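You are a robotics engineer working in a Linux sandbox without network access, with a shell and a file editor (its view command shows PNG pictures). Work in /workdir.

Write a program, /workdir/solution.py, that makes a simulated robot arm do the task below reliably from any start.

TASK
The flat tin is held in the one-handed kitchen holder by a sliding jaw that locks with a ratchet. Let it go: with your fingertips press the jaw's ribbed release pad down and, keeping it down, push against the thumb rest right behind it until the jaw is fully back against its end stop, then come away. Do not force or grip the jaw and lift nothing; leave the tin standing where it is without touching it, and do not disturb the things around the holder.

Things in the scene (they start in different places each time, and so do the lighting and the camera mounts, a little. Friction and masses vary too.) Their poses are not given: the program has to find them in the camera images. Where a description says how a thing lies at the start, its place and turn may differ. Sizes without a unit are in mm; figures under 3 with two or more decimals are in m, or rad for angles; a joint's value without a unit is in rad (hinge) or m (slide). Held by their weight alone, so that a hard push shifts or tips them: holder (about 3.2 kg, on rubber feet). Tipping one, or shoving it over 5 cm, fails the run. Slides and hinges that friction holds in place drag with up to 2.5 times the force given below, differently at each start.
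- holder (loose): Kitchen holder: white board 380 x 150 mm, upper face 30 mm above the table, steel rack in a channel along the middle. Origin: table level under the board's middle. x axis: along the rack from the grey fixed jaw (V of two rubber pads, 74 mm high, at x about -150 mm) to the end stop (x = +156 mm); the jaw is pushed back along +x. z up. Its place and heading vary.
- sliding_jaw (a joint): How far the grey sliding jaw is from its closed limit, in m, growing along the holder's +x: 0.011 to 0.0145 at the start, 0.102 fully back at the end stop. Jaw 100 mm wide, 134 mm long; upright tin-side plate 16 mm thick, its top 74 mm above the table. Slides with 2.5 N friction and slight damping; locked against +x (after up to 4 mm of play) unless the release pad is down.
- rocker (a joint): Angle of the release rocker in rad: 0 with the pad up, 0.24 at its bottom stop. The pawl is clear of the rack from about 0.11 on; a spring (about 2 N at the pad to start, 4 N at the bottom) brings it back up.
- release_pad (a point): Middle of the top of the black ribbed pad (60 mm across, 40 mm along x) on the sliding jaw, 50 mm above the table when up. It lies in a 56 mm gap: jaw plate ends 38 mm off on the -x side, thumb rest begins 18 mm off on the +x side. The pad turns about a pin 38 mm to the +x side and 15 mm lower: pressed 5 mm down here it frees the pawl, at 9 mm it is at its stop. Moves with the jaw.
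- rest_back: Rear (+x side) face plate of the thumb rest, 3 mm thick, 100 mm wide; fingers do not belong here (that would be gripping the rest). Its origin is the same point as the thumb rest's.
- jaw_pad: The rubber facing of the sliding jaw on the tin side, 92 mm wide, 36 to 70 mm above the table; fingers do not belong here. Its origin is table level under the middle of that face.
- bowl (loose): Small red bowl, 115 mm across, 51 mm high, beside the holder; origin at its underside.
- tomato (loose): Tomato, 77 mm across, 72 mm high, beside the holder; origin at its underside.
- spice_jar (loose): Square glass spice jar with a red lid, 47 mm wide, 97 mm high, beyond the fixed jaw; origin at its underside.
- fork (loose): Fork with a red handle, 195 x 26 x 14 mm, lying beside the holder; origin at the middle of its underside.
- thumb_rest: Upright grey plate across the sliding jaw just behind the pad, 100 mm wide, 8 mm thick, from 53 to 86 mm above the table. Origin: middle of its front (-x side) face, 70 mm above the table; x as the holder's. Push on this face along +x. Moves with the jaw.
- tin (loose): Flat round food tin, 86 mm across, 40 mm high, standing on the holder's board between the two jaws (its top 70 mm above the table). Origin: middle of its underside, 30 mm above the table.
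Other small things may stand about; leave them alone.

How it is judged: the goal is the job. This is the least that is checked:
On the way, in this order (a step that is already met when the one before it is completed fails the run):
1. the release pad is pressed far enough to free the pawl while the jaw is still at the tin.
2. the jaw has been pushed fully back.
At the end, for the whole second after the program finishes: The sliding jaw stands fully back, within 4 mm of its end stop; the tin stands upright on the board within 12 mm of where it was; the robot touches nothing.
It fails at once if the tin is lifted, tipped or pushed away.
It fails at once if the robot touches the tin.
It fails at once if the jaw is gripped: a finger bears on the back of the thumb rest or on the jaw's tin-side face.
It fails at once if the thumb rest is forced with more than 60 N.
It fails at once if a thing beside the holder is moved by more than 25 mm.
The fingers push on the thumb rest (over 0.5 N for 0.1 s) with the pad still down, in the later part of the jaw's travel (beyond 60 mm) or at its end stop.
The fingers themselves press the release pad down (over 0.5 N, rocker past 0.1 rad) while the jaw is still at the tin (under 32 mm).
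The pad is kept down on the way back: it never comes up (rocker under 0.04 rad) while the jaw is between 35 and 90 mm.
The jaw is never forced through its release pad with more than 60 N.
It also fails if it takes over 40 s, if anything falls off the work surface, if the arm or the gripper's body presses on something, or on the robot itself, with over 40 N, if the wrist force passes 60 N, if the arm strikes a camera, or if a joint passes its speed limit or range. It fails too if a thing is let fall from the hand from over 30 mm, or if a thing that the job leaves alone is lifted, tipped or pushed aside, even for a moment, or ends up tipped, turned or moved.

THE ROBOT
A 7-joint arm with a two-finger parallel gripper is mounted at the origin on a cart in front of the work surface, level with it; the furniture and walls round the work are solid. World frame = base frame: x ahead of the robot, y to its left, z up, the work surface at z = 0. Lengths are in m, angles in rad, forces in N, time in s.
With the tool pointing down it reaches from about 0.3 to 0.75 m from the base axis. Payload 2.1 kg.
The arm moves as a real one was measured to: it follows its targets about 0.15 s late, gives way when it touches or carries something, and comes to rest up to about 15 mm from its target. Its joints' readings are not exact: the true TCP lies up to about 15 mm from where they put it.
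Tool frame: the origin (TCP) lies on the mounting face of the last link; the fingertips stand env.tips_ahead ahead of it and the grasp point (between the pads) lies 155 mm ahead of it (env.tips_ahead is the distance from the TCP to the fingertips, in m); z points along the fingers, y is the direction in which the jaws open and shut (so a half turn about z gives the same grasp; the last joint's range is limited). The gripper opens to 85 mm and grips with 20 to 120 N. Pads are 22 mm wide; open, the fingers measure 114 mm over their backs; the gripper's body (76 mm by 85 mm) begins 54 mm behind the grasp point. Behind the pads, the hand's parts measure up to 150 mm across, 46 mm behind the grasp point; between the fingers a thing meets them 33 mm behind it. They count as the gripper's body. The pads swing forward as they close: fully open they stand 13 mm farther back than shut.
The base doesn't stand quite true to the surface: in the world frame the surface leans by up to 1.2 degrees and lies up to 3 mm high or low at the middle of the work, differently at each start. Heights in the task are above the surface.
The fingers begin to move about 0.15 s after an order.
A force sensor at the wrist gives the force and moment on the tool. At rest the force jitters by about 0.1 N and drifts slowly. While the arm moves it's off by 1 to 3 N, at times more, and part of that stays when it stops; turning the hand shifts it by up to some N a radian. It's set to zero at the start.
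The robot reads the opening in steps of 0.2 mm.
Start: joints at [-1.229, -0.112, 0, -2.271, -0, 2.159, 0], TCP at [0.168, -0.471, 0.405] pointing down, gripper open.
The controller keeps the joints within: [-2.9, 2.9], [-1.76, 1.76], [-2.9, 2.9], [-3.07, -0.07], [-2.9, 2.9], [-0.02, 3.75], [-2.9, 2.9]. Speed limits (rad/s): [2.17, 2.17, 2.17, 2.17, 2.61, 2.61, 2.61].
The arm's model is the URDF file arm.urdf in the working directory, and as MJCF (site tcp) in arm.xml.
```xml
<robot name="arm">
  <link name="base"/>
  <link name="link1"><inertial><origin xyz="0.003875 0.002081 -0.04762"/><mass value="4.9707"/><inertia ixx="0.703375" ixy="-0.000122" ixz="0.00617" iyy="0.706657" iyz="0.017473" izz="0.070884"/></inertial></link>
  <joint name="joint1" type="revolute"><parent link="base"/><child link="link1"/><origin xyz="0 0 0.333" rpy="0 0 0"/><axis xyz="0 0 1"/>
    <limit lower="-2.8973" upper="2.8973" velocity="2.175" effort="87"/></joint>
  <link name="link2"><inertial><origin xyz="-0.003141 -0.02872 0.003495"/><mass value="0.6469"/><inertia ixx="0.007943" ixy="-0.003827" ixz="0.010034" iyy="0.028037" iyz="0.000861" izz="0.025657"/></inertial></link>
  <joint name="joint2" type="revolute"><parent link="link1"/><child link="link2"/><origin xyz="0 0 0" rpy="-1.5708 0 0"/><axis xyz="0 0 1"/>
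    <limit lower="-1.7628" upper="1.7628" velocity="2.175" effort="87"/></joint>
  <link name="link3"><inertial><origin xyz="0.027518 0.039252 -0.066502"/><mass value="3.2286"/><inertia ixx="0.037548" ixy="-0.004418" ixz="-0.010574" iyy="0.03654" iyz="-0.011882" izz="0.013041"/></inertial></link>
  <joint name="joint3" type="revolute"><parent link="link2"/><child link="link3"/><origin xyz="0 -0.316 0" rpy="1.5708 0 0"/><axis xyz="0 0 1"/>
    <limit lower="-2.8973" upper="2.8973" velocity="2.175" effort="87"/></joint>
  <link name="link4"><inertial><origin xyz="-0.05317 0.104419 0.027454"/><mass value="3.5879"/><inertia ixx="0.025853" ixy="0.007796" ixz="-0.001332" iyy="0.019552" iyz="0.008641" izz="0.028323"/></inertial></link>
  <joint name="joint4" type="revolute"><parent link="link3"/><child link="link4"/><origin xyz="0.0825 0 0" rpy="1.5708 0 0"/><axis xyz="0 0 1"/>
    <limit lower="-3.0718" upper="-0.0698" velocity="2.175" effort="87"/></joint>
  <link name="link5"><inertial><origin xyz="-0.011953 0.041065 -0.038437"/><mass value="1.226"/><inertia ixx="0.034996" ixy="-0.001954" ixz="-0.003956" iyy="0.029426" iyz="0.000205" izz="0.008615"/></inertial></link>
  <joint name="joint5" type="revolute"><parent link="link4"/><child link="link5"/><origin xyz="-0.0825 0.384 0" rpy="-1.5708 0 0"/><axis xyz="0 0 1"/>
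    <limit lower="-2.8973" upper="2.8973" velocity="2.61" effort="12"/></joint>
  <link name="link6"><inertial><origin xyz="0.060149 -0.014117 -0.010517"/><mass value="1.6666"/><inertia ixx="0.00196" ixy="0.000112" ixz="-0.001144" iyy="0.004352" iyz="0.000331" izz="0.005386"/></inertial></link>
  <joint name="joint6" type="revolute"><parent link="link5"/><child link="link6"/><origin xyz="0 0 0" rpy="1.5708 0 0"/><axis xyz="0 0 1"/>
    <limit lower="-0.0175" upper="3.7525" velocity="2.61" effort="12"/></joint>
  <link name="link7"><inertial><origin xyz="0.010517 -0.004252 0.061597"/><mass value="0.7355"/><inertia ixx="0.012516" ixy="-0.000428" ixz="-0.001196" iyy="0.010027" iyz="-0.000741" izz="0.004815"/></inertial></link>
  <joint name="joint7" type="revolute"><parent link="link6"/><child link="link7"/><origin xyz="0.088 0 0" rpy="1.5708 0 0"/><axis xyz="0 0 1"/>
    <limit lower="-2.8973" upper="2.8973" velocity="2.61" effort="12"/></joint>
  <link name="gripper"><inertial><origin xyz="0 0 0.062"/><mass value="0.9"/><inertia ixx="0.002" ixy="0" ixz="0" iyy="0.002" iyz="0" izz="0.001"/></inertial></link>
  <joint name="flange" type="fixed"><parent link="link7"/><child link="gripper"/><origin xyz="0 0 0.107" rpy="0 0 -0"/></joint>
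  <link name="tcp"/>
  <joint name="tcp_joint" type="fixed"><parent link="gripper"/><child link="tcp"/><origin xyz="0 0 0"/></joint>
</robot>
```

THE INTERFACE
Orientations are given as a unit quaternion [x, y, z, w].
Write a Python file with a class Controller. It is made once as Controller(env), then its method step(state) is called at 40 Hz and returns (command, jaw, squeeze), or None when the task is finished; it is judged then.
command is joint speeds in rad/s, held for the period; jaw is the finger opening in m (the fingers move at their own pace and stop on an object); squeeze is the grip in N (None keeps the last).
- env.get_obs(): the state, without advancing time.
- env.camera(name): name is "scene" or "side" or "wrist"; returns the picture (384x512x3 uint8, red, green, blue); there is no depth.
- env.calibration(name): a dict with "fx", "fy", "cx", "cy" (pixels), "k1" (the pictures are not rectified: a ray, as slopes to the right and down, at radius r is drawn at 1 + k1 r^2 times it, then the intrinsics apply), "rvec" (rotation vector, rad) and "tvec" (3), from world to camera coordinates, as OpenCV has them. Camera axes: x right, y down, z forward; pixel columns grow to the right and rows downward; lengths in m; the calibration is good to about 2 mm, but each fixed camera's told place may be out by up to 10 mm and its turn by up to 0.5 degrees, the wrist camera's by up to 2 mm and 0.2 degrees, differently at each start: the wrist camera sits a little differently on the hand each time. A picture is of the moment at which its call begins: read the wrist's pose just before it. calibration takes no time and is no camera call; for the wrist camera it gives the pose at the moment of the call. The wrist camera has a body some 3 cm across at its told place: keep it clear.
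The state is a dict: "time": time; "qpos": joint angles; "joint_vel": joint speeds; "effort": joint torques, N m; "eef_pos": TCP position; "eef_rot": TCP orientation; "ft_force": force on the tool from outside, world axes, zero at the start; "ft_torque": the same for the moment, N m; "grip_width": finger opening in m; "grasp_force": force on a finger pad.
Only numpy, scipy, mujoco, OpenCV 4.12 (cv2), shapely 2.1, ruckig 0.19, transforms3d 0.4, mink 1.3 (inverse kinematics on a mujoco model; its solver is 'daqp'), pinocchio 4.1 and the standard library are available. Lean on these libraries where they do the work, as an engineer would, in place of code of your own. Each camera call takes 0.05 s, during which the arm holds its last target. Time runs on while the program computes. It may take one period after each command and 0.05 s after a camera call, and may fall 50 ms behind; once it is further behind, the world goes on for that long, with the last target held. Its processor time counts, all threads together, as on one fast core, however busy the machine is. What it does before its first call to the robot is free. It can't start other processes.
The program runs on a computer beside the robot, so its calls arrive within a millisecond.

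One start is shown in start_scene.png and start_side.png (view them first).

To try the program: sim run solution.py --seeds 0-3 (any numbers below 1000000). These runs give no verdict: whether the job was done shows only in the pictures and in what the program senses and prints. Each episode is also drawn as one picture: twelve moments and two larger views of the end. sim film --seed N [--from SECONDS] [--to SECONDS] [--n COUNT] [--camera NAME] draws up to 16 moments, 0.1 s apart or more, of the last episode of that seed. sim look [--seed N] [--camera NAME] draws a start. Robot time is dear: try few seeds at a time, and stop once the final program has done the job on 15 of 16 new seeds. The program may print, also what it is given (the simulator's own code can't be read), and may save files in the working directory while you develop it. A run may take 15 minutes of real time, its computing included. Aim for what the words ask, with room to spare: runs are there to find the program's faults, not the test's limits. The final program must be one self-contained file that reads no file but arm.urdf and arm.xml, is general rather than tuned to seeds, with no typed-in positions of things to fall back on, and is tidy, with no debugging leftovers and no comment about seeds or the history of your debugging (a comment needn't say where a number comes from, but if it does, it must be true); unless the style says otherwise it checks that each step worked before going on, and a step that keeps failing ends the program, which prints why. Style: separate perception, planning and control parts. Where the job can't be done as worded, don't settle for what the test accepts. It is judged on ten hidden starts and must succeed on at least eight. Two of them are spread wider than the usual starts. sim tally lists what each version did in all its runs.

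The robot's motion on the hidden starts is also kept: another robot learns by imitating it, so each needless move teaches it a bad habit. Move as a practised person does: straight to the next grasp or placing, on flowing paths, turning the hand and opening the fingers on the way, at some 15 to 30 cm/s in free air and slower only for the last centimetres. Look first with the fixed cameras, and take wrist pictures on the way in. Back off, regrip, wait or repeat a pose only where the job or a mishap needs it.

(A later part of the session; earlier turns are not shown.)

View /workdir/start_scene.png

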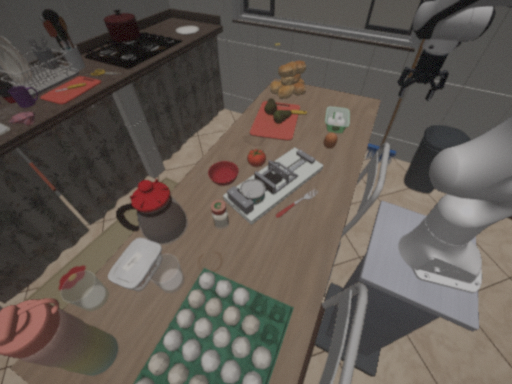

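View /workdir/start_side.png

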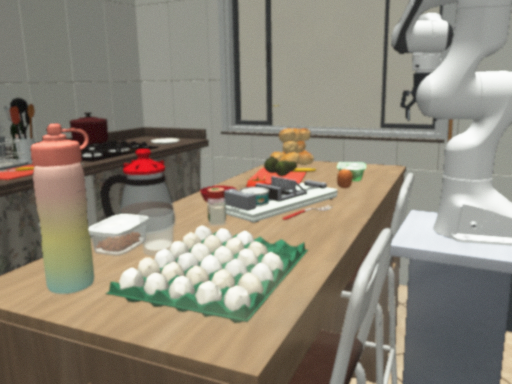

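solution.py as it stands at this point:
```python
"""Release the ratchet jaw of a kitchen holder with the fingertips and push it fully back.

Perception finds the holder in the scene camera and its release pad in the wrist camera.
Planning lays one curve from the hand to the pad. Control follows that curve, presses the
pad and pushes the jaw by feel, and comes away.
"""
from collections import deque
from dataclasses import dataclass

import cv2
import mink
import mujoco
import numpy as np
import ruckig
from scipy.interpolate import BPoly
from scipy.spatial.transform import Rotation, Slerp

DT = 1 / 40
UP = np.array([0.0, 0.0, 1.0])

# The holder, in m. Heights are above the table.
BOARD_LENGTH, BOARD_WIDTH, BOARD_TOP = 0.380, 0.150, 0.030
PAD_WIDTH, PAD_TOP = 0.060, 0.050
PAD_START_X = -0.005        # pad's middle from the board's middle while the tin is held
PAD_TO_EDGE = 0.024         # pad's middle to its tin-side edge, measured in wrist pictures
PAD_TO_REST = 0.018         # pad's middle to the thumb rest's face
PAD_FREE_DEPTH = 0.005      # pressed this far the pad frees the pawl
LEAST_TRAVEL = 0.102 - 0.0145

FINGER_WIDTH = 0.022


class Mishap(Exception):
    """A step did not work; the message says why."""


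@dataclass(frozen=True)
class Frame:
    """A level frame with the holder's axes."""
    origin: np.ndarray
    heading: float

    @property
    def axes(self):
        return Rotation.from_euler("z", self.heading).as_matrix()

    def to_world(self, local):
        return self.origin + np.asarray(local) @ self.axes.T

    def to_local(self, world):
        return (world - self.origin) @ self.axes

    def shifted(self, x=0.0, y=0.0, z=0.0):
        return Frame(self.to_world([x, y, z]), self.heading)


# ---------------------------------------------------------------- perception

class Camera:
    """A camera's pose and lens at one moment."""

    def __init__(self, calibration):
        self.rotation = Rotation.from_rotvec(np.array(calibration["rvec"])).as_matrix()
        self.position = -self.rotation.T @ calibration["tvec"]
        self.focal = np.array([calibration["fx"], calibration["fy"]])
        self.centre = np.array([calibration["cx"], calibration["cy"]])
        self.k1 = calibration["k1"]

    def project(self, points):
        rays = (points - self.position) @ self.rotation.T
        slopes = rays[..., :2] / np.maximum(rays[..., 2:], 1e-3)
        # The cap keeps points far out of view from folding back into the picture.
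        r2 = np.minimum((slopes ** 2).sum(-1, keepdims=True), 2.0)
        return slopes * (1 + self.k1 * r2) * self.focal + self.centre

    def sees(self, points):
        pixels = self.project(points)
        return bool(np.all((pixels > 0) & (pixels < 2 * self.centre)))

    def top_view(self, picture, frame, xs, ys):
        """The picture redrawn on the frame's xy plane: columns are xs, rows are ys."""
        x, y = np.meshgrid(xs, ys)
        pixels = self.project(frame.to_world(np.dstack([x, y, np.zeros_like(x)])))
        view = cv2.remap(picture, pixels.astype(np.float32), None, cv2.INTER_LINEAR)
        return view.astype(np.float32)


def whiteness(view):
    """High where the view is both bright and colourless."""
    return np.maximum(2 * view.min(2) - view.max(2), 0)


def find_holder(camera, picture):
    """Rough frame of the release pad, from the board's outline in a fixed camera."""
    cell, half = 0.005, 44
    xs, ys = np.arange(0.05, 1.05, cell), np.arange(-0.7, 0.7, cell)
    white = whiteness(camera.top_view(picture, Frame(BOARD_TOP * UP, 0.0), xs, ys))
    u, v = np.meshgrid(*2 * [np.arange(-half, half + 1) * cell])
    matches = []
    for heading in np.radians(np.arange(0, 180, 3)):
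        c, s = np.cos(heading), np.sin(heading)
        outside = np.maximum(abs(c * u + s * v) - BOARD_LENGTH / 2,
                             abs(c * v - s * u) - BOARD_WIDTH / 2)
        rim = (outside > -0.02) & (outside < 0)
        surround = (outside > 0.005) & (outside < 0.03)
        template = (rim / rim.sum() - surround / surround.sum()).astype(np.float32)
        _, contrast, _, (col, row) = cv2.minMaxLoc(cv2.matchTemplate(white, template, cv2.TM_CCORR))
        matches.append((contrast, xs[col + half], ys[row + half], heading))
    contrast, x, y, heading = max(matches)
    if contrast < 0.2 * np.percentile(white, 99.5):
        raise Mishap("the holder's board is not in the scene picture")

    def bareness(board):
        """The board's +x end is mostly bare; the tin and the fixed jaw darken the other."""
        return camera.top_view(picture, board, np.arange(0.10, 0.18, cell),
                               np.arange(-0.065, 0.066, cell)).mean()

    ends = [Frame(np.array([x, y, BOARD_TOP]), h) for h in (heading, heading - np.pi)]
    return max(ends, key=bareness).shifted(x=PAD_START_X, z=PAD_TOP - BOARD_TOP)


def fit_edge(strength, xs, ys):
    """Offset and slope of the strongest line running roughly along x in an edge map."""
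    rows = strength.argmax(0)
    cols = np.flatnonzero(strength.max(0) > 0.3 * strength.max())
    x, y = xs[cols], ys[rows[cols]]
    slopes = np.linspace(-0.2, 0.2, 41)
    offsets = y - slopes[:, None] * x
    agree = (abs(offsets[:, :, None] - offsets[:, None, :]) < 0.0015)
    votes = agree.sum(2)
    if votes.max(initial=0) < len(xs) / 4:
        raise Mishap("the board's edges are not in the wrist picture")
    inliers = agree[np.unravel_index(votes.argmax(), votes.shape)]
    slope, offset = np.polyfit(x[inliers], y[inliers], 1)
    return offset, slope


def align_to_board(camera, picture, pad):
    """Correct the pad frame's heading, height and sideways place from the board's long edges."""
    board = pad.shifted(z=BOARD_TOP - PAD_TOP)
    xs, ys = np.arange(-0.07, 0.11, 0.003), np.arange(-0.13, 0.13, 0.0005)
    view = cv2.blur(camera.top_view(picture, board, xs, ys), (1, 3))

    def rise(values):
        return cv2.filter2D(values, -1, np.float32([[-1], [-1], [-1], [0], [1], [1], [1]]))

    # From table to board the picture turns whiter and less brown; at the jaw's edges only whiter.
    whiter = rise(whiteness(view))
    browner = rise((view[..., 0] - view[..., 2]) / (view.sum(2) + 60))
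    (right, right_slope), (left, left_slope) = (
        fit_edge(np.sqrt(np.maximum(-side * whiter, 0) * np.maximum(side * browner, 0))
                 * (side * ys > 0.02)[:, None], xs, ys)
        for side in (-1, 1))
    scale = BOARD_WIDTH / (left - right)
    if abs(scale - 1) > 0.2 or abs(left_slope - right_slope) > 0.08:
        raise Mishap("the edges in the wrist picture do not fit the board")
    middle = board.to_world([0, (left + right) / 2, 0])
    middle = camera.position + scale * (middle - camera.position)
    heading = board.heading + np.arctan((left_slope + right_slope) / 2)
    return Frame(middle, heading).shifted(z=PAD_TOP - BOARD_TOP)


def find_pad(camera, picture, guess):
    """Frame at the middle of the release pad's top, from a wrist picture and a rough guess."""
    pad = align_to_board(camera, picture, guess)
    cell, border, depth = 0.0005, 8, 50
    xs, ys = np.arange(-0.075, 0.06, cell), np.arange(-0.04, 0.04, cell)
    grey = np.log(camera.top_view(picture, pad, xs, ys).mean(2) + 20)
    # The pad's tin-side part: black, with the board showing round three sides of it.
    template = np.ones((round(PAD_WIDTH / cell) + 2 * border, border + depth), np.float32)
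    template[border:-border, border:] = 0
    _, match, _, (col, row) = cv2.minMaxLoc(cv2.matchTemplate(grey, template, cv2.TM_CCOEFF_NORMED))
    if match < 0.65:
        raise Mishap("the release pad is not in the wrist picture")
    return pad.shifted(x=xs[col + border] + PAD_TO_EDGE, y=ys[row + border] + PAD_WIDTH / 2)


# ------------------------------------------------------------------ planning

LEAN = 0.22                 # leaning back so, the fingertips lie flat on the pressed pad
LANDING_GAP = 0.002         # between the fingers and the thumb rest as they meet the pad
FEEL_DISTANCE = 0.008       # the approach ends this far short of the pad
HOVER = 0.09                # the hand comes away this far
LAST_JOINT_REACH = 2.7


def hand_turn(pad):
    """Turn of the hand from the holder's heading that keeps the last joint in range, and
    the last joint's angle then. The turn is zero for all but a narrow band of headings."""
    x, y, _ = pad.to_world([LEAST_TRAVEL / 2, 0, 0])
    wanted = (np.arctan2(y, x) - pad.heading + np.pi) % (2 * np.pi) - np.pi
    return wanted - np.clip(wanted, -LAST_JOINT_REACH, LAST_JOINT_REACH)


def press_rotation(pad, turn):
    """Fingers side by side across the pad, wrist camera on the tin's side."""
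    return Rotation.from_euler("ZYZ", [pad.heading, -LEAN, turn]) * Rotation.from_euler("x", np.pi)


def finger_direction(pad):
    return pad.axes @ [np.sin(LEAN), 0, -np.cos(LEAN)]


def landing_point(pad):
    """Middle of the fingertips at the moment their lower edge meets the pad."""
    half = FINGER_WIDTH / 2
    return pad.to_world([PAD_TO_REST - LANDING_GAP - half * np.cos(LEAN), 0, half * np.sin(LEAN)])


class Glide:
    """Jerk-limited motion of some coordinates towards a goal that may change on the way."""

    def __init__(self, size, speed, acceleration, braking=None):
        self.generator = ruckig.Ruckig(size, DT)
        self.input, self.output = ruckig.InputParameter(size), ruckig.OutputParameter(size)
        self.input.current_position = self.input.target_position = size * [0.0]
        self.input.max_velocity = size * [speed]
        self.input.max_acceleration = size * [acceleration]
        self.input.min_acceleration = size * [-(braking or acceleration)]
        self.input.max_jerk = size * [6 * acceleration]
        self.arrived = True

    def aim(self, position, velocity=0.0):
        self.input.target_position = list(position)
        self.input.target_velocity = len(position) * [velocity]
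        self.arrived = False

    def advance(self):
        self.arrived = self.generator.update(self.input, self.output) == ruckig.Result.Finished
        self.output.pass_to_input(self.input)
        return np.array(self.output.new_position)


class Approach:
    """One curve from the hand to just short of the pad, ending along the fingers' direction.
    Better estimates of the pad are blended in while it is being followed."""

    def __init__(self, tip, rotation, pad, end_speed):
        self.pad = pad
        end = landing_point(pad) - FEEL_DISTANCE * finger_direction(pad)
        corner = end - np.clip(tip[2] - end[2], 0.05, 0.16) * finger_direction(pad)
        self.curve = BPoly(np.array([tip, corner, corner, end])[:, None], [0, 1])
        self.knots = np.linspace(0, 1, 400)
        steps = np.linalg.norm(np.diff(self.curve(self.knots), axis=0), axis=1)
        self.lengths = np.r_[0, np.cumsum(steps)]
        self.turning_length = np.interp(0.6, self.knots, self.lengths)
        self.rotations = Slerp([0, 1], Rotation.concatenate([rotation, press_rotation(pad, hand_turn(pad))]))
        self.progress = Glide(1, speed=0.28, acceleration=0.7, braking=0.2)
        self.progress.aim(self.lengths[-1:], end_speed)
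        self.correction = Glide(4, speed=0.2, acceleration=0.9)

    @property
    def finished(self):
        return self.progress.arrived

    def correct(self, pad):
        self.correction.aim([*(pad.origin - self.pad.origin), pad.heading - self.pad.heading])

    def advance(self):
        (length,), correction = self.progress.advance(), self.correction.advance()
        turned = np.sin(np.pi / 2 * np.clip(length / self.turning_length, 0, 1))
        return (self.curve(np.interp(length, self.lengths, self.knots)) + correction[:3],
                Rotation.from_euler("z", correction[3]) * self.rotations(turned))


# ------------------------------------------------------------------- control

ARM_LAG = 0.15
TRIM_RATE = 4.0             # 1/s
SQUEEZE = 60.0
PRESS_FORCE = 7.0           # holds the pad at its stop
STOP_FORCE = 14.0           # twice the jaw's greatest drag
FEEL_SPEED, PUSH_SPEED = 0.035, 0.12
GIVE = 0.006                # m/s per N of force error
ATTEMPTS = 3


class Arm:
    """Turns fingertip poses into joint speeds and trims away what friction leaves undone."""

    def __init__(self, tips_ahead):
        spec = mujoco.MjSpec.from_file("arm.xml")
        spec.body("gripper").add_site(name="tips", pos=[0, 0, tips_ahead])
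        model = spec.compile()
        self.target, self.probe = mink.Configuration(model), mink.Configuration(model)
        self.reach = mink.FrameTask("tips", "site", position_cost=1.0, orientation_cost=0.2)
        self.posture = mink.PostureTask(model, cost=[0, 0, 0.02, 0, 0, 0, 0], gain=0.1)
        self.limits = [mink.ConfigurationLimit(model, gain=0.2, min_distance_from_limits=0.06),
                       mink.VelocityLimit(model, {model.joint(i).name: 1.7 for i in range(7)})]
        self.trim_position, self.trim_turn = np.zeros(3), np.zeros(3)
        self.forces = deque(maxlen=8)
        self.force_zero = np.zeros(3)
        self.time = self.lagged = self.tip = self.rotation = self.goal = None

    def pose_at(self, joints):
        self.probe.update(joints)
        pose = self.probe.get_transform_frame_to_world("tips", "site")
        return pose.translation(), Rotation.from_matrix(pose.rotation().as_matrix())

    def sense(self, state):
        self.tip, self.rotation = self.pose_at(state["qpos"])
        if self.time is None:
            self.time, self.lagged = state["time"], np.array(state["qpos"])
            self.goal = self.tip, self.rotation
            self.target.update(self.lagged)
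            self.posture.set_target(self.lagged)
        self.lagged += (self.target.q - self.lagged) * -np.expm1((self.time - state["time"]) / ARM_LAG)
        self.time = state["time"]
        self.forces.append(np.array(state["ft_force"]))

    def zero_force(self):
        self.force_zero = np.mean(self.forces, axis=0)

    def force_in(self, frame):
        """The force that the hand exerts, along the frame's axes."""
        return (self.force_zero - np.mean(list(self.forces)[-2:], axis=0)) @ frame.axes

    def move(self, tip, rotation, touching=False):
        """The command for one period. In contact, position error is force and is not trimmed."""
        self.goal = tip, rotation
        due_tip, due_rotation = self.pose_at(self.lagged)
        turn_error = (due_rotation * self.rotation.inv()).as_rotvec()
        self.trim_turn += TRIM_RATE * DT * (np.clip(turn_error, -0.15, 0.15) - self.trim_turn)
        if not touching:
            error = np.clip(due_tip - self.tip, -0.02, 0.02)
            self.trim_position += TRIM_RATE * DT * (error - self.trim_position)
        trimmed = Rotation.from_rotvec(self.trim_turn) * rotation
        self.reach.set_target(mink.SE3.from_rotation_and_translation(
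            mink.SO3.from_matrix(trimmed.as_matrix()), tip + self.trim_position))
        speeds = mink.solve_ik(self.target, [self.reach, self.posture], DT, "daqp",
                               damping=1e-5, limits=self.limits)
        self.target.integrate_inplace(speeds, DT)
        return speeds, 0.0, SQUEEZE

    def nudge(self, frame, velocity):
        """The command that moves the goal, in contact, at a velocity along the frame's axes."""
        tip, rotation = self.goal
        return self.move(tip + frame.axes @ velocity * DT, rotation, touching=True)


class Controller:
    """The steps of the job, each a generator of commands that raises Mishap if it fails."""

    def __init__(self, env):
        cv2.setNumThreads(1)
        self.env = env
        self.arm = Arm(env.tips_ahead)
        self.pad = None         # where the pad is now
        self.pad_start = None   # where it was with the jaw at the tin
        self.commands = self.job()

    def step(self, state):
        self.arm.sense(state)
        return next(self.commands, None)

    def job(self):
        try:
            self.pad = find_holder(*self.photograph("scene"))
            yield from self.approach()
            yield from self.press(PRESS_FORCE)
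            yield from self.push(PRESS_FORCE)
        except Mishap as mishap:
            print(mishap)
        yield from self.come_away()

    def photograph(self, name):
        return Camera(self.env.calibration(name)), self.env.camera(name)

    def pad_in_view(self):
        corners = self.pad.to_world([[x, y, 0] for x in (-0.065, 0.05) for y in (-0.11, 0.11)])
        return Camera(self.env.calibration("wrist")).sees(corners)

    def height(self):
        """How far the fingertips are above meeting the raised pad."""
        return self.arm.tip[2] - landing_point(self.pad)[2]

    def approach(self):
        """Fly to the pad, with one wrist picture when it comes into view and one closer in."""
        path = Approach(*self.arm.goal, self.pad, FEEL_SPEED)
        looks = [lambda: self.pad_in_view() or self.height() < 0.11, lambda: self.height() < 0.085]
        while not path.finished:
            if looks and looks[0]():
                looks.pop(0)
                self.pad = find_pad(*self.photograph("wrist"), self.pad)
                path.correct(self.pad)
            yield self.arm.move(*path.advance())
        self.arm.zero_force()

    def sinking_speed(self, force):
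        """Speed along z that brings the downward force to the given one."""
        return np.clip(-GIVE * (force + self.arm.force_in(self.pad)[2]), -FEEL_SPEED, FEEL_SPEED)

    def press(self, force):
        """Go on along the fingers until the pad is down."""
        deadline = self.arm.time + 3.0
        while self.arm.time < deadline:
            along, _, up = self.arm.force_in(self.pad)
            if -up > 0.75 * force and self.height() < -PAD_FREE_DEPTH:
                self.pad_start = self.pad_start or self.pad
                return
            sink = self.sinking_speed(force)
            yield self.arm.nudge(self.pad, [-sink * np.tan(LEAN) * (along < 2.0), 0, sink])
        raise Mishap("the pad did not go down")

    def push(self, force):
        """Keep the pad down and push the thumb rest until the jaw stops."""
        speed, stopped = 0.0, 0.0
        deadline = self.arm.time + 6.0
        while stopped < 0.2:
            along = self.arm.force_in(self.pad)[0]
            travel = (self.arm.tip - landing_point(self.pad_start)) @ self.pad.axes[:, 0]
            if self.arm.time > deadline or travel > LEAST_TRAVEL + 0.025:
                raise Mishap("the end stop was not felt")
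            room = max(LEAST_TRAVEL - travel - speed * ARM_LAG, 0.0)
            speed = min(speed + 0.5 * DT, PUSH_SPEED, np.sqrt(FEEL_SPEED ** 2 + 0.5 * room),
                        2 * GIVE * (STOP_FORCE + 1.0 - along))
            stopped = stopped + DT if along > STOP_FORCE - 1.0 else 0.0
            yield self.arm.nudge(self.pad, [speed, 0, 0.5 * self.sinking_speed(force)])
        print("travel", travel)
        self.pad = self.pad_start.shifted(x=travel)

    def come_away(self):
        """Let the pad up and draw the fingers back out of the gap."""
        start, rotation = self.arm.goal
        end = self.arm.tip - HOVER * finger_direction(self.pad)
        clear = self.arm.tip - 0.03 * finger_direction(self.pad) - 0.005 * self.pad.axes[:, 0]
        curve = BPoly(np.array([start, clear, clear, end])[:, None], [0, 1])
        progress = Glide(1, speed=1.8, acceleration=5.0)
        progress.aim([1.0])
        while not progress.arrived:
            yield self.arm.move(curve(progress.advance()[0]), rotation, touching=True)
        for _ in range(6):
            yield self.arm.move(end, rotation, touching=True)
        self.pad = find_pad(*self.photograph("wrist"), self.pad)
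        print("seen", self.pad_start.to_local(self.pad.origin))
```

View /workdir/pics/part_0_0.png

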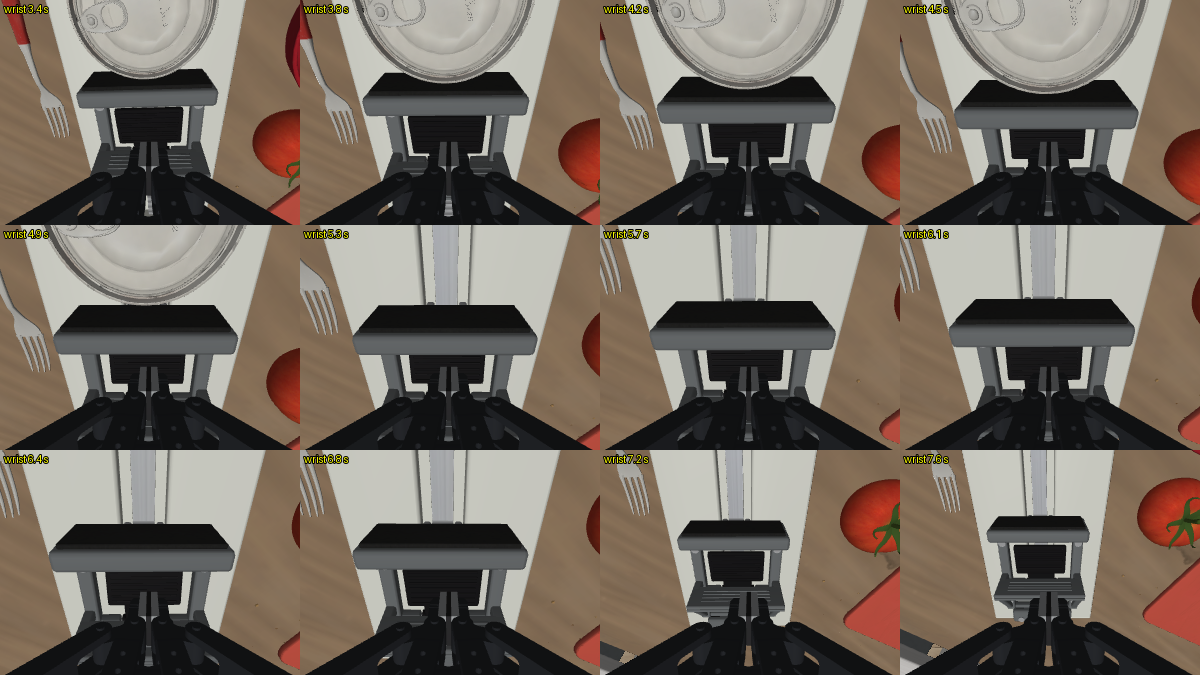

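```bash
cd /workdir; python - <<'E'
s=open('solution.py').read()
s=s.replace("LEAST_TRAVEL = 0.102 - 0.0145\n","LEAST_TRAVEL, MOST_TRAVEL = 0.102 - 0.0145, 0.102 - 0.011\n")
a=s.index("def hand_turn"); b=s.index("def finger_direction")
s=s[:a]+'''def bearing(point):
    return np.arctan2(point[1], point[0])


def last_joint_angle(point, heading):
    """Roughly the last joint's angle with the hand over a point, its x axis at a heading."""
    return (bearing(point) - heading + np.pi) % (2 * np.pi) - np.pi


def press_rotation(pad):
    """Fingers side by side across the pad and the wrist camera on the tin's side, or as near
    to that as the last joint reaches."""
    wanted = last_joint_angle(pad.origin, pad.heading)
    short = wanted - np.clip(wanted, -LAST_JOINT_REACH, LAST_JOINT_REACH)
    return Rotation.from_euler("ZYZ", [pad.heading, -LEAN, short]) * Rotation.from_euler("x", np.pi)


def hand_turning(start, start_rotation, end, end_rotation):
    """The hand's rotation as a function on 0..1, going the way round that the last joint can."""
    def heading(point, rotation):
        return bearing(point) - last_joint_angle(point, bearing(rotation.apply([1, 0, 0])))

    turn = heading(end, end_rotation) - heading(start, start_rotation)
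    leaning = Slerp([0, 1], Rotation.concatenate(
        [start_rotation, Rotation.from_euler("z", -turn) * end_rotation]))
    return lambda share: Rotation.from_euler("z", share * turn) * leaning(share)


'''+s[b:]
a=s.index("class Approach"); b=s.index("# ------------------------------------------------------------------- control")
s=s[:a]+'''class Path:
    """A Bezier curve, travelled at a free-air speed."""

    def __init__(self, points, acceleration, braking, end_speed=0.0):
        self.curve = BPoly(np.array(points)[:, None], [0, 1])
        self.knots = np.linspace(0, 1, 400)
        steps = np.linalg.norm(np.diff(self.curve(self.knots), axis=0), axis=1)
        self.lengths = np.r_[0, np.cumsum(steps)]
        self.progress = Glide(1, FREE_SPEED, acceleration, braking)
        self.progress.aim(self.lengths[-1:], end_speed)
        self.share = 0.0

    @property
    def finished(self):
        return self.progress.arrived

    def advance(self):
        length = min(self.progress.advance()[0], self.lengths[-1])
        self.share = length / self.lengths[-1]
        return self.curve(np.interp(length, self.lengths, self.knots))


class Approach:
    """One curve from the hand to just short of the pad, ending along the fingers' direction.
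    Better estimates of the pad are blended in while it is being followed."""

    def __init__(self, tip, rotation, pad):
        self.pad = pad
        end = landing_point(pad) - FEEL_DISTANCE * finger_direction(pad)
        corner = end - np.clip(tip[2] - end[2], 0.05, 0.17) * finger_direction(pad)
        self.path = Path([tip, corner, corner, end], acceleration=0.7, braking=0.2, end_speed=FEEL_SPEED)
        self.turning = hand_turning(tip, rotation, end, press_rotation(pad))
        self.correction = Glide(4, speed=0.2, acceleration=1.2)

    def correct(self, pad):
        self.correction.aim([*(pad.origin - self.pad.origin), pad.heading - self.pad.heading])

    def advance(self):
        tip, correction = self.path.advance(), self.correction.advance()
        # The hand turns evenly, easing out so as to be done before the descent.
        share = np.clip(self.path.share / 0.85, 0, 1)
        rotation = self.turning(min(1.25 * share - 0.25 * share ** 5, 1.0))
        return tip + correction[:3], Rotation.from_euler("z", correction[3]) * rotation


def way_out(goal, tip, pad):
    """From a goal that presses beyond the fingertips: ease the push, then draw the fingers out."""
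    eased = np.r_[tip[:2], goal[2]]
    back = -finger_direction(pad)
    return Path([goal, eased, eased, eased, tip + HOVER * back], acceleration=1.0, braking=0.8)


'''+s[b:]
s=s.replace("LAST_JOINT_REACH = 2.7\n","LAST_JOINT_REACH = 2.65\nFREE_SPEED, PUSH_SPEED, FEEL_SPEED = 0.28, 0.13, 0.045\n")
a=s.index("PRESS_FORCE = "); b=s.index("class Arm")
s=s[:a]+'''PRESS_FORCE = 7.5           # holds the pad at its stop while the jaw moves
HOLD_FORCE = 5.5            # the same at the end stop, light enough for the fingers to slide
STOP_FORCE = 13.0           # twice the jaw's greatest drag
BUMP_FORCE = 12.0
GIVE = 0.004                # m/s per N of force error
ATTEMPTS = 3


'''+s[b:]
s=s.replace("name: 1.7 for","name: 1.9 for")
s=s.replace('''    def nudge(self''','''    def drop_trim(self):
        """Fold the position trim into the goal, ahead of a move in another direction."""
        self.goal = self.goal[0] + self.trim_position, self.goal[1]
        self.trim_position = np.zeros(3)

    def nudge(self''')
a=s.index("    def job(self)")
s=s[:a]+'''    def job(self):
        for _ in range(ATTEMPTS):
            try:
                self.pad = self.pad or find_holder(*self.photograph("scene"))
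                yield from self.attempt()
                print("Done: the jaw is at its end stop and the hand is clear.")
                return
            except Mishap as mishap:
                print(f"Attempt failed: {mishap}.")
        print(f"Giving up after {ATTEMPTS} attempts.")

    def attempt(self):
        try:
            yield from self.approach()
            yield from self.open_jaw()
        except Mishap:
            yield from self.come_away()
            raise
        yield from self.come_away()
        self.check_jaw()

    def photograph(self, name):
        return Camera(self.env.calibration(name)), self.env.camera(name)

    def pad_in_view(self):
        corners = self.pad.to_world([[x, y, 0] for x in (-0.065, 0.05) for y in (-0.11, 0.11)])
        return Camera(self.env.calibration("wrist")).sees(corners)

    def height(self):
        """How far the fingertips are above meeting the raised pad."""
        return self.arm.tip[2] - landing_point(self.pad)[2]

    def travel(self):
        """How far the fingertips have gone along the rack since they first met the pad."""
        return (self.arm.tip - landing_point(self.pad_start)) @ self.pad_start.axes[:, 0]

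    def approach(self):
        """Fly to the pad, with one wrist picture when it comes into view and one closer in."""
        plan = Approach(*self.arm.goal, self.pad)
        look_heights, seen = deque([0.12, 0.09]), False
        while not plan.path.finished:
            first_look = len(look_heights) == 2
            if look_heights and (self.height() < look_heights[0] or first_look and self.pad_in_view()):
                look_heights.popleft()
                try:
                    self.pad = find_pad(*self.photograph("wrist"), self.pad)
                    plan.correct(self.pad)
                    seen = True
                except Mishap:
                    if not (seen or first_look):
                        raise
            if self.height() > 0.022:
                self.arm.zero_force()
            if np.linalg.norm(self.arm.force_in(self.pad)) > BUMP_FORCE:
                raise Mishap("the hand met something on its way to the pad")
            yield self.arm.move(*plan.advance())

    def open_jaw(self):
        """Press and push. If the jaw sticks short of its stop, press harder without letting go."""
        for extra_force in 3.0 * np.arange(ATTEMPTS):
            yield from self.press(PRESS_FORCE + extra_force)
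            self.pad_start = self.pad_start or self.pad
            yield from self.push(PRESS_FORCE + extra_force)
            if self.travel() > LEAST_TRAVEL - 0.004:
                return
        raise Mishap(f"the jaw sticks after {1000 * self.travel():.0f} mm")

    def press(self, force):
        """Go down, bearing lightly towards the thumb rest, until the pad is at its stop."""
        deadline = self.arm.time + 2.5
        while self.arm.time < deadline:
            along, across, up = self.arm.force_in(self.pad)
            deep = self.height() < -PAD_FREE_DEPTH and -up > force - 1.5
            firm = self.height() < 0 and -up > force + 2.0
            if (deep or firm) and along < STOP_FORCE / 2:
                return
            speed = 2 * GIVE * np.array([2.5 - along, -across / 2, -up - force - 2.5])
            speed[0] = min(speed[0], FEEL_SPEED * np.tan(LEAN))
            yield self.arm.nudge(self.pad, np.clip(speed, -FEEL_SPEED, FEEL_SPEED))
        raise Mishap("the pad did not go down")

    def push(self, force):
        """Keep the pad down and push until the jaw stops and the fingers bear on the thumb rest."""
        speed, bearing_time, bottom = 0.0, 0.0, self.height()
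        deadline = self.arm.time + 5.0
        while bearing_time < 0.2:
            along, across, up = self.arm.force_in(self.pad)
            travel = self.travel()
            self.pad = self.pad_start.shifted(x=travel)
            if self.arm.time > deadline or travel > MOST_TRAVEL + 0.010:
                return
            room = max(LEAST_TRAVEL - travel - speed * ARM_LAG, 0.0)
            speed = min(speed + 0.9 * DT, PUSH_SPEED, np.sqrt(FEEL_SPEED ** 2 + 0.5 * room),
                        3 * GIVE * (STOP_FORCE + 2.0 - along))
            down = np.interp(room, [0.0, 0.02], [HOLD_FORCE, force])
            down += np.interp(self.height() - bottom, [0.002, 0.005], [0.0, 6.0])  # the pad is rising
            # Friction on the pad cannot carry a push this much greater than the press.
            on_rest = along > max(STOP_FORCE, -1.8 * up)
            bearing_time = bearing_time + DT if on_rest else 0.0
            yield self.arm.nudge(self.pad, [speed, -GIVE * across, -GIVE * (down + up)])

    def come_away(self):
        """Let the pad up, draw the fingers out of the gap and let the arm catch up."""
        self.arm.drop_trim()
        goal, rotation = self.arm.goal
        path = way_out(goal, self.arm.tip, self.pad)
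        while not path.finished:
            yield self.arm.move(path.advance(), rotation, touching=self.height() < 0)
        for _ in range(round(ARM_LAG / DT)):
            yield self.arm.move(*self.arm.goal)

    def check_jaw(self):
        """See that the hand is clear and the jaw has stayed back."""
        if self.height() < HOVER / 2:
            raise Mishap("the hand did not come clear")
        self.pad = find_pad(*self.photograph("wrist"), self.pad)
        moved = self.pad_start.to_local(self.pad.origin)[0]
        if moved < LEAST_TRAVEL - 0.004:
            raise Mishap(f"the jaw is seen only {1000 * moved:.0f} mm back")
'''
open('solution.py','w').write(s)
E
cat > kin.py <<'E'
from solution import *
np.set_printoptions(precision=2,suppress=True,linewidth=200)
import time
for (x,y) in ((.4,-.15),(.4,.15),(.68,-.15),(.68,.15)):
  for h in (-175,-160,-140,-100,-40,20,130):
    a=Arm(.1734); q=np.array([-1.229,-.112,0,-2.271,0,2.159,0]); t=0
    def S(): a.sense(dict(time=t,qpos=q,ft_force=np.zeros(3)))
    S(); P=Frame(np.array([x,y,.05]),np.radians(h)); pl=Approach(*a.goal,P); vm=np.zeros(7); em=0;n=0; t0=time.process_time()
    while n<40:
        if pl.path.finished: n+=1; v=a.nudge(P,[.11,0,0])[0]
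        else: v=a.move(*pl.advance())[0]
        t+=DT; q=q+(a.target.q-q)*(1-np.exp(-DT/.15)); S(); vm=np.maximum(vm,abs(v)); em=max(em,np.linalg.norm(a.pose_at(a.target.q)[0]-a.goal[0]))
    print(x,y,h,'t %.1f'%t,a.target.q,vm,'err %.1f'%(em*1e3),'%.1f'%np.degrees((a.pose_at(a.target.q)[1]*a.goal[1].inv()).magnitude()),'ms %.2f'%((time.process_time()-t0)/t*25))
E
python kin.py
```

```text
0.4 -0.15 -175 t 3.7 [-0.45 -0.11 -0.   -2.78 -0.18  2.47  2.71] [1.9  0.75 1.52 0.48 0.55 0.48 1.9 ] err 0.4 0.0 ms 0.38
0.4 -0.15 -160 t 3.7 [-0.5  -0.08 -0.   -2.75 -0.28  2.51  2.53] [1.54 0.46 0.85 0.5  0.35 0.49 1.9 ] err 0.2 0.0 ms 0.37
0.4 -0.15 -140 t 3.7 [-0.54 -0.03 -0.   -2.7  -0.39  2.57  2.24] [0.78 0.49 0.01 0.53 0.29 0.5  1.84] err 0.1 0.0 ms 0.36
0.4 -0.15 -100 t 3.7 [-0.56  0.09 -0.   -2.58 -0.5   2.71  1.63] [0.81 0.57 0.02 0.58 0.29 0.55 1.35] err 0.1 0.0 ms 0.37
0.4 -0.15 -40 t 3.7 [-0.44  0.21  0.   -2.47 -0.23  2.89  0.48] [0.75 0.69 0.01 0.63 0.35 0.76 0.6 ] err 0.1 0.0 ms 0.36
0.4 -0.15 20 t 3.6 [-0.22  0.19 -0.   -2.49  0.4   2.84 -0.94] [0.63 0.59 0.   0.61 0.38 0.65 0.87] err 0.1 0.0 ms 0.38
0.4 -0.15 130 t 3.6 [-0.25 -0.1   0.   -2.77  0.21  2.48 -2.7 ] [1.9  1.15 1.9  0.46 1.11 0.47 1.9 ] err 1.5 0.0 ms 0.37
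0.4 0.15 -175 t 4.6 [ 0.42 -0.12  0.   -2.79  0.11  2.46 -2.69] [0.87 0.6  0.02 0.62 0.18 0.49 1.9 ] err 0.2 0.0 ms 0.37
0.4 0.15 -160 t 4.6 [ 0.36 -0.13  0.   -2.8   0.    2.45 -2.65] [0.9  0.58 0.02 0.6  0.16 0.49 1.9 ] err 0.2 0.0 ms 0.37
0.4 0.15 -140 t 4.6 [ 0.29 -0.12 -0.   -2.79 -0.14  2.46  2.7 ] [0.92 0.65 0.01 0.67 0.18 0.49 1.5 ] err 0.1 0.0 ms 0.36
0.4 0.15 -100 t 4.6 [ 0.18 -0.03 -0.   -2.7  -0.38  2.56  2.26] [0.99 0.7  0.01 0.7  0.19 0.5  1.33] err 0.1 0.0 ms 0.36
0.4 0.15 -40 t 4.6 [ 0.18  0.14 -0.   -2.53 -0.48  2.77  1.32] [1.03 0.82 0.01 0.73 0.31 0.57 0.9 ] err 0.1 0.0 ms 0.36
0.4 0.15 20 t 4.5 [ 0.36  0.22  0.   -2.46 -0.01  2.91  0.01] [0.91 0.85 0.01 0.72 0.1  0.71 0.45] err 0.1 0.0 ms 0.36
0.4 0.15 130 t 4.5 [ 0.55  0.    0.   -2.67  0.43  2.6  -2.09] [0.78 0.63 0.01 0.65 0.19 0.52 1.52] err 0.1 0.0 ms 0.36
0.68 -0.15 -175 t 4.4 [-0.25  0.53 -0.   -1.83 -0.09  2.14  2.67] [0.63 0.85 0.01 1.21 0.2  0.48 1.67] err 0.1 0.0 ms 0.36
0.68 -0.15 -160 t 4.4 [-0.27  0.55 -0.   -1.8  -0.15  2.16  2.62] [0.63 0.83 0.01 1.17 0.21 0.48 1.63] err 0.1 0.0 ms 0.36
0.68 -0.15 -140 t 4.4 [-0.3   0.59 -0.   -1.74 -0.23  2.19  2.29] [0.63 0.78 0.01 1.07 0.21 0.43 1.43] err 0.1 0.0 ms 0.36
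0.68 -0.15 -100 t 4.4 [-0.32  0.71 -0.   -1.57 -0.29  2.28  1.62] [0.62 0.68 0.01 0.82 0.21 0.29 1.03] err 0.1 0.0 ms 0.35
0.68 -0.15 -40 t 4.3 [-0.26  0.88  0.   -1.31 -0.13  2.38  0.53] [0.59 0.6  0.01 0.67 0.12 0.29 0.33] err 0.1 0.0 ms 0.35
0.68 -0.15 20 t 4.3 [-0.17  0.87 -0.   -1.32  0.16  2.38 -0.62] [0.56 0.56 0.01 0.63 0.16 0.27 0.5 ] err 0.0 0.0 ms 0.35
0.68 -0.15 130 t 4.4 [-0.16  0.55  0.   -1.79  0.17  2.17 -2.53] [0.52 0.8  0.   1.13 0.21 0.49 1.64] err 0.1 0.0 ms 0.36
0.68 0.15 -175 t 5.1 [ 0.23  0.52  0.   -1.84  0.04  2.14 -2.66] [0.59 0.82 0.   1.15 0.15 0.39 1.38] err 0.1 0.0 ms 0.36
0.68 0.15 -160 t 5.1 [ 0.2   0.52 -0.   -1.84 -0.04  2.14  2.66] [0.7  0.83 0.01 1.17 0.15 0.38 1.32] err 0.1 0.0 ms 0.37
0.68 0.15 -140 t 5.1 [ 0.17  0.54 -0.   -1.81 -0.13  2.15  2.69] [0.72 0.82 0.01 1.15 0.17 0.39 1.35] err 0.1 0.0 ms 0.36
0.68 0.15 -100 t 5.1 [ 0.13  0.63 -0.   -1.68 -0.27  2.23  2.04] [0.72 0.76 0.01 0.98 0.17 0.3  1.05] err 0.1 0.0 ms 0.35
0.68 0.15 -40 t 5.1 [ 0.14  0.82  0.   -1.4  -0.23  2.35  0.99] [0.7  0.68 0.01 0.74 0.15 0.24 0.55] err 0.1 0.0 ms 0.35
0.68 0.15 20 t 5.0 [ 0.23  0.9  -0.   -1.27  0.04  2.39 -0.14] [0.65 0.63 0.01 0.77 0.06 0.35 0.23] err 0.1 0.0 ms 0.36
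0.68 0.15 130 t 5.1 [ 0.31  0.61  0.   -1.7   0.25  2.22 -2.13] [0.58 0.71 0.   0.93 0.17 0.32 1.1 ] err 0.1 0.0 ms 0.35
```

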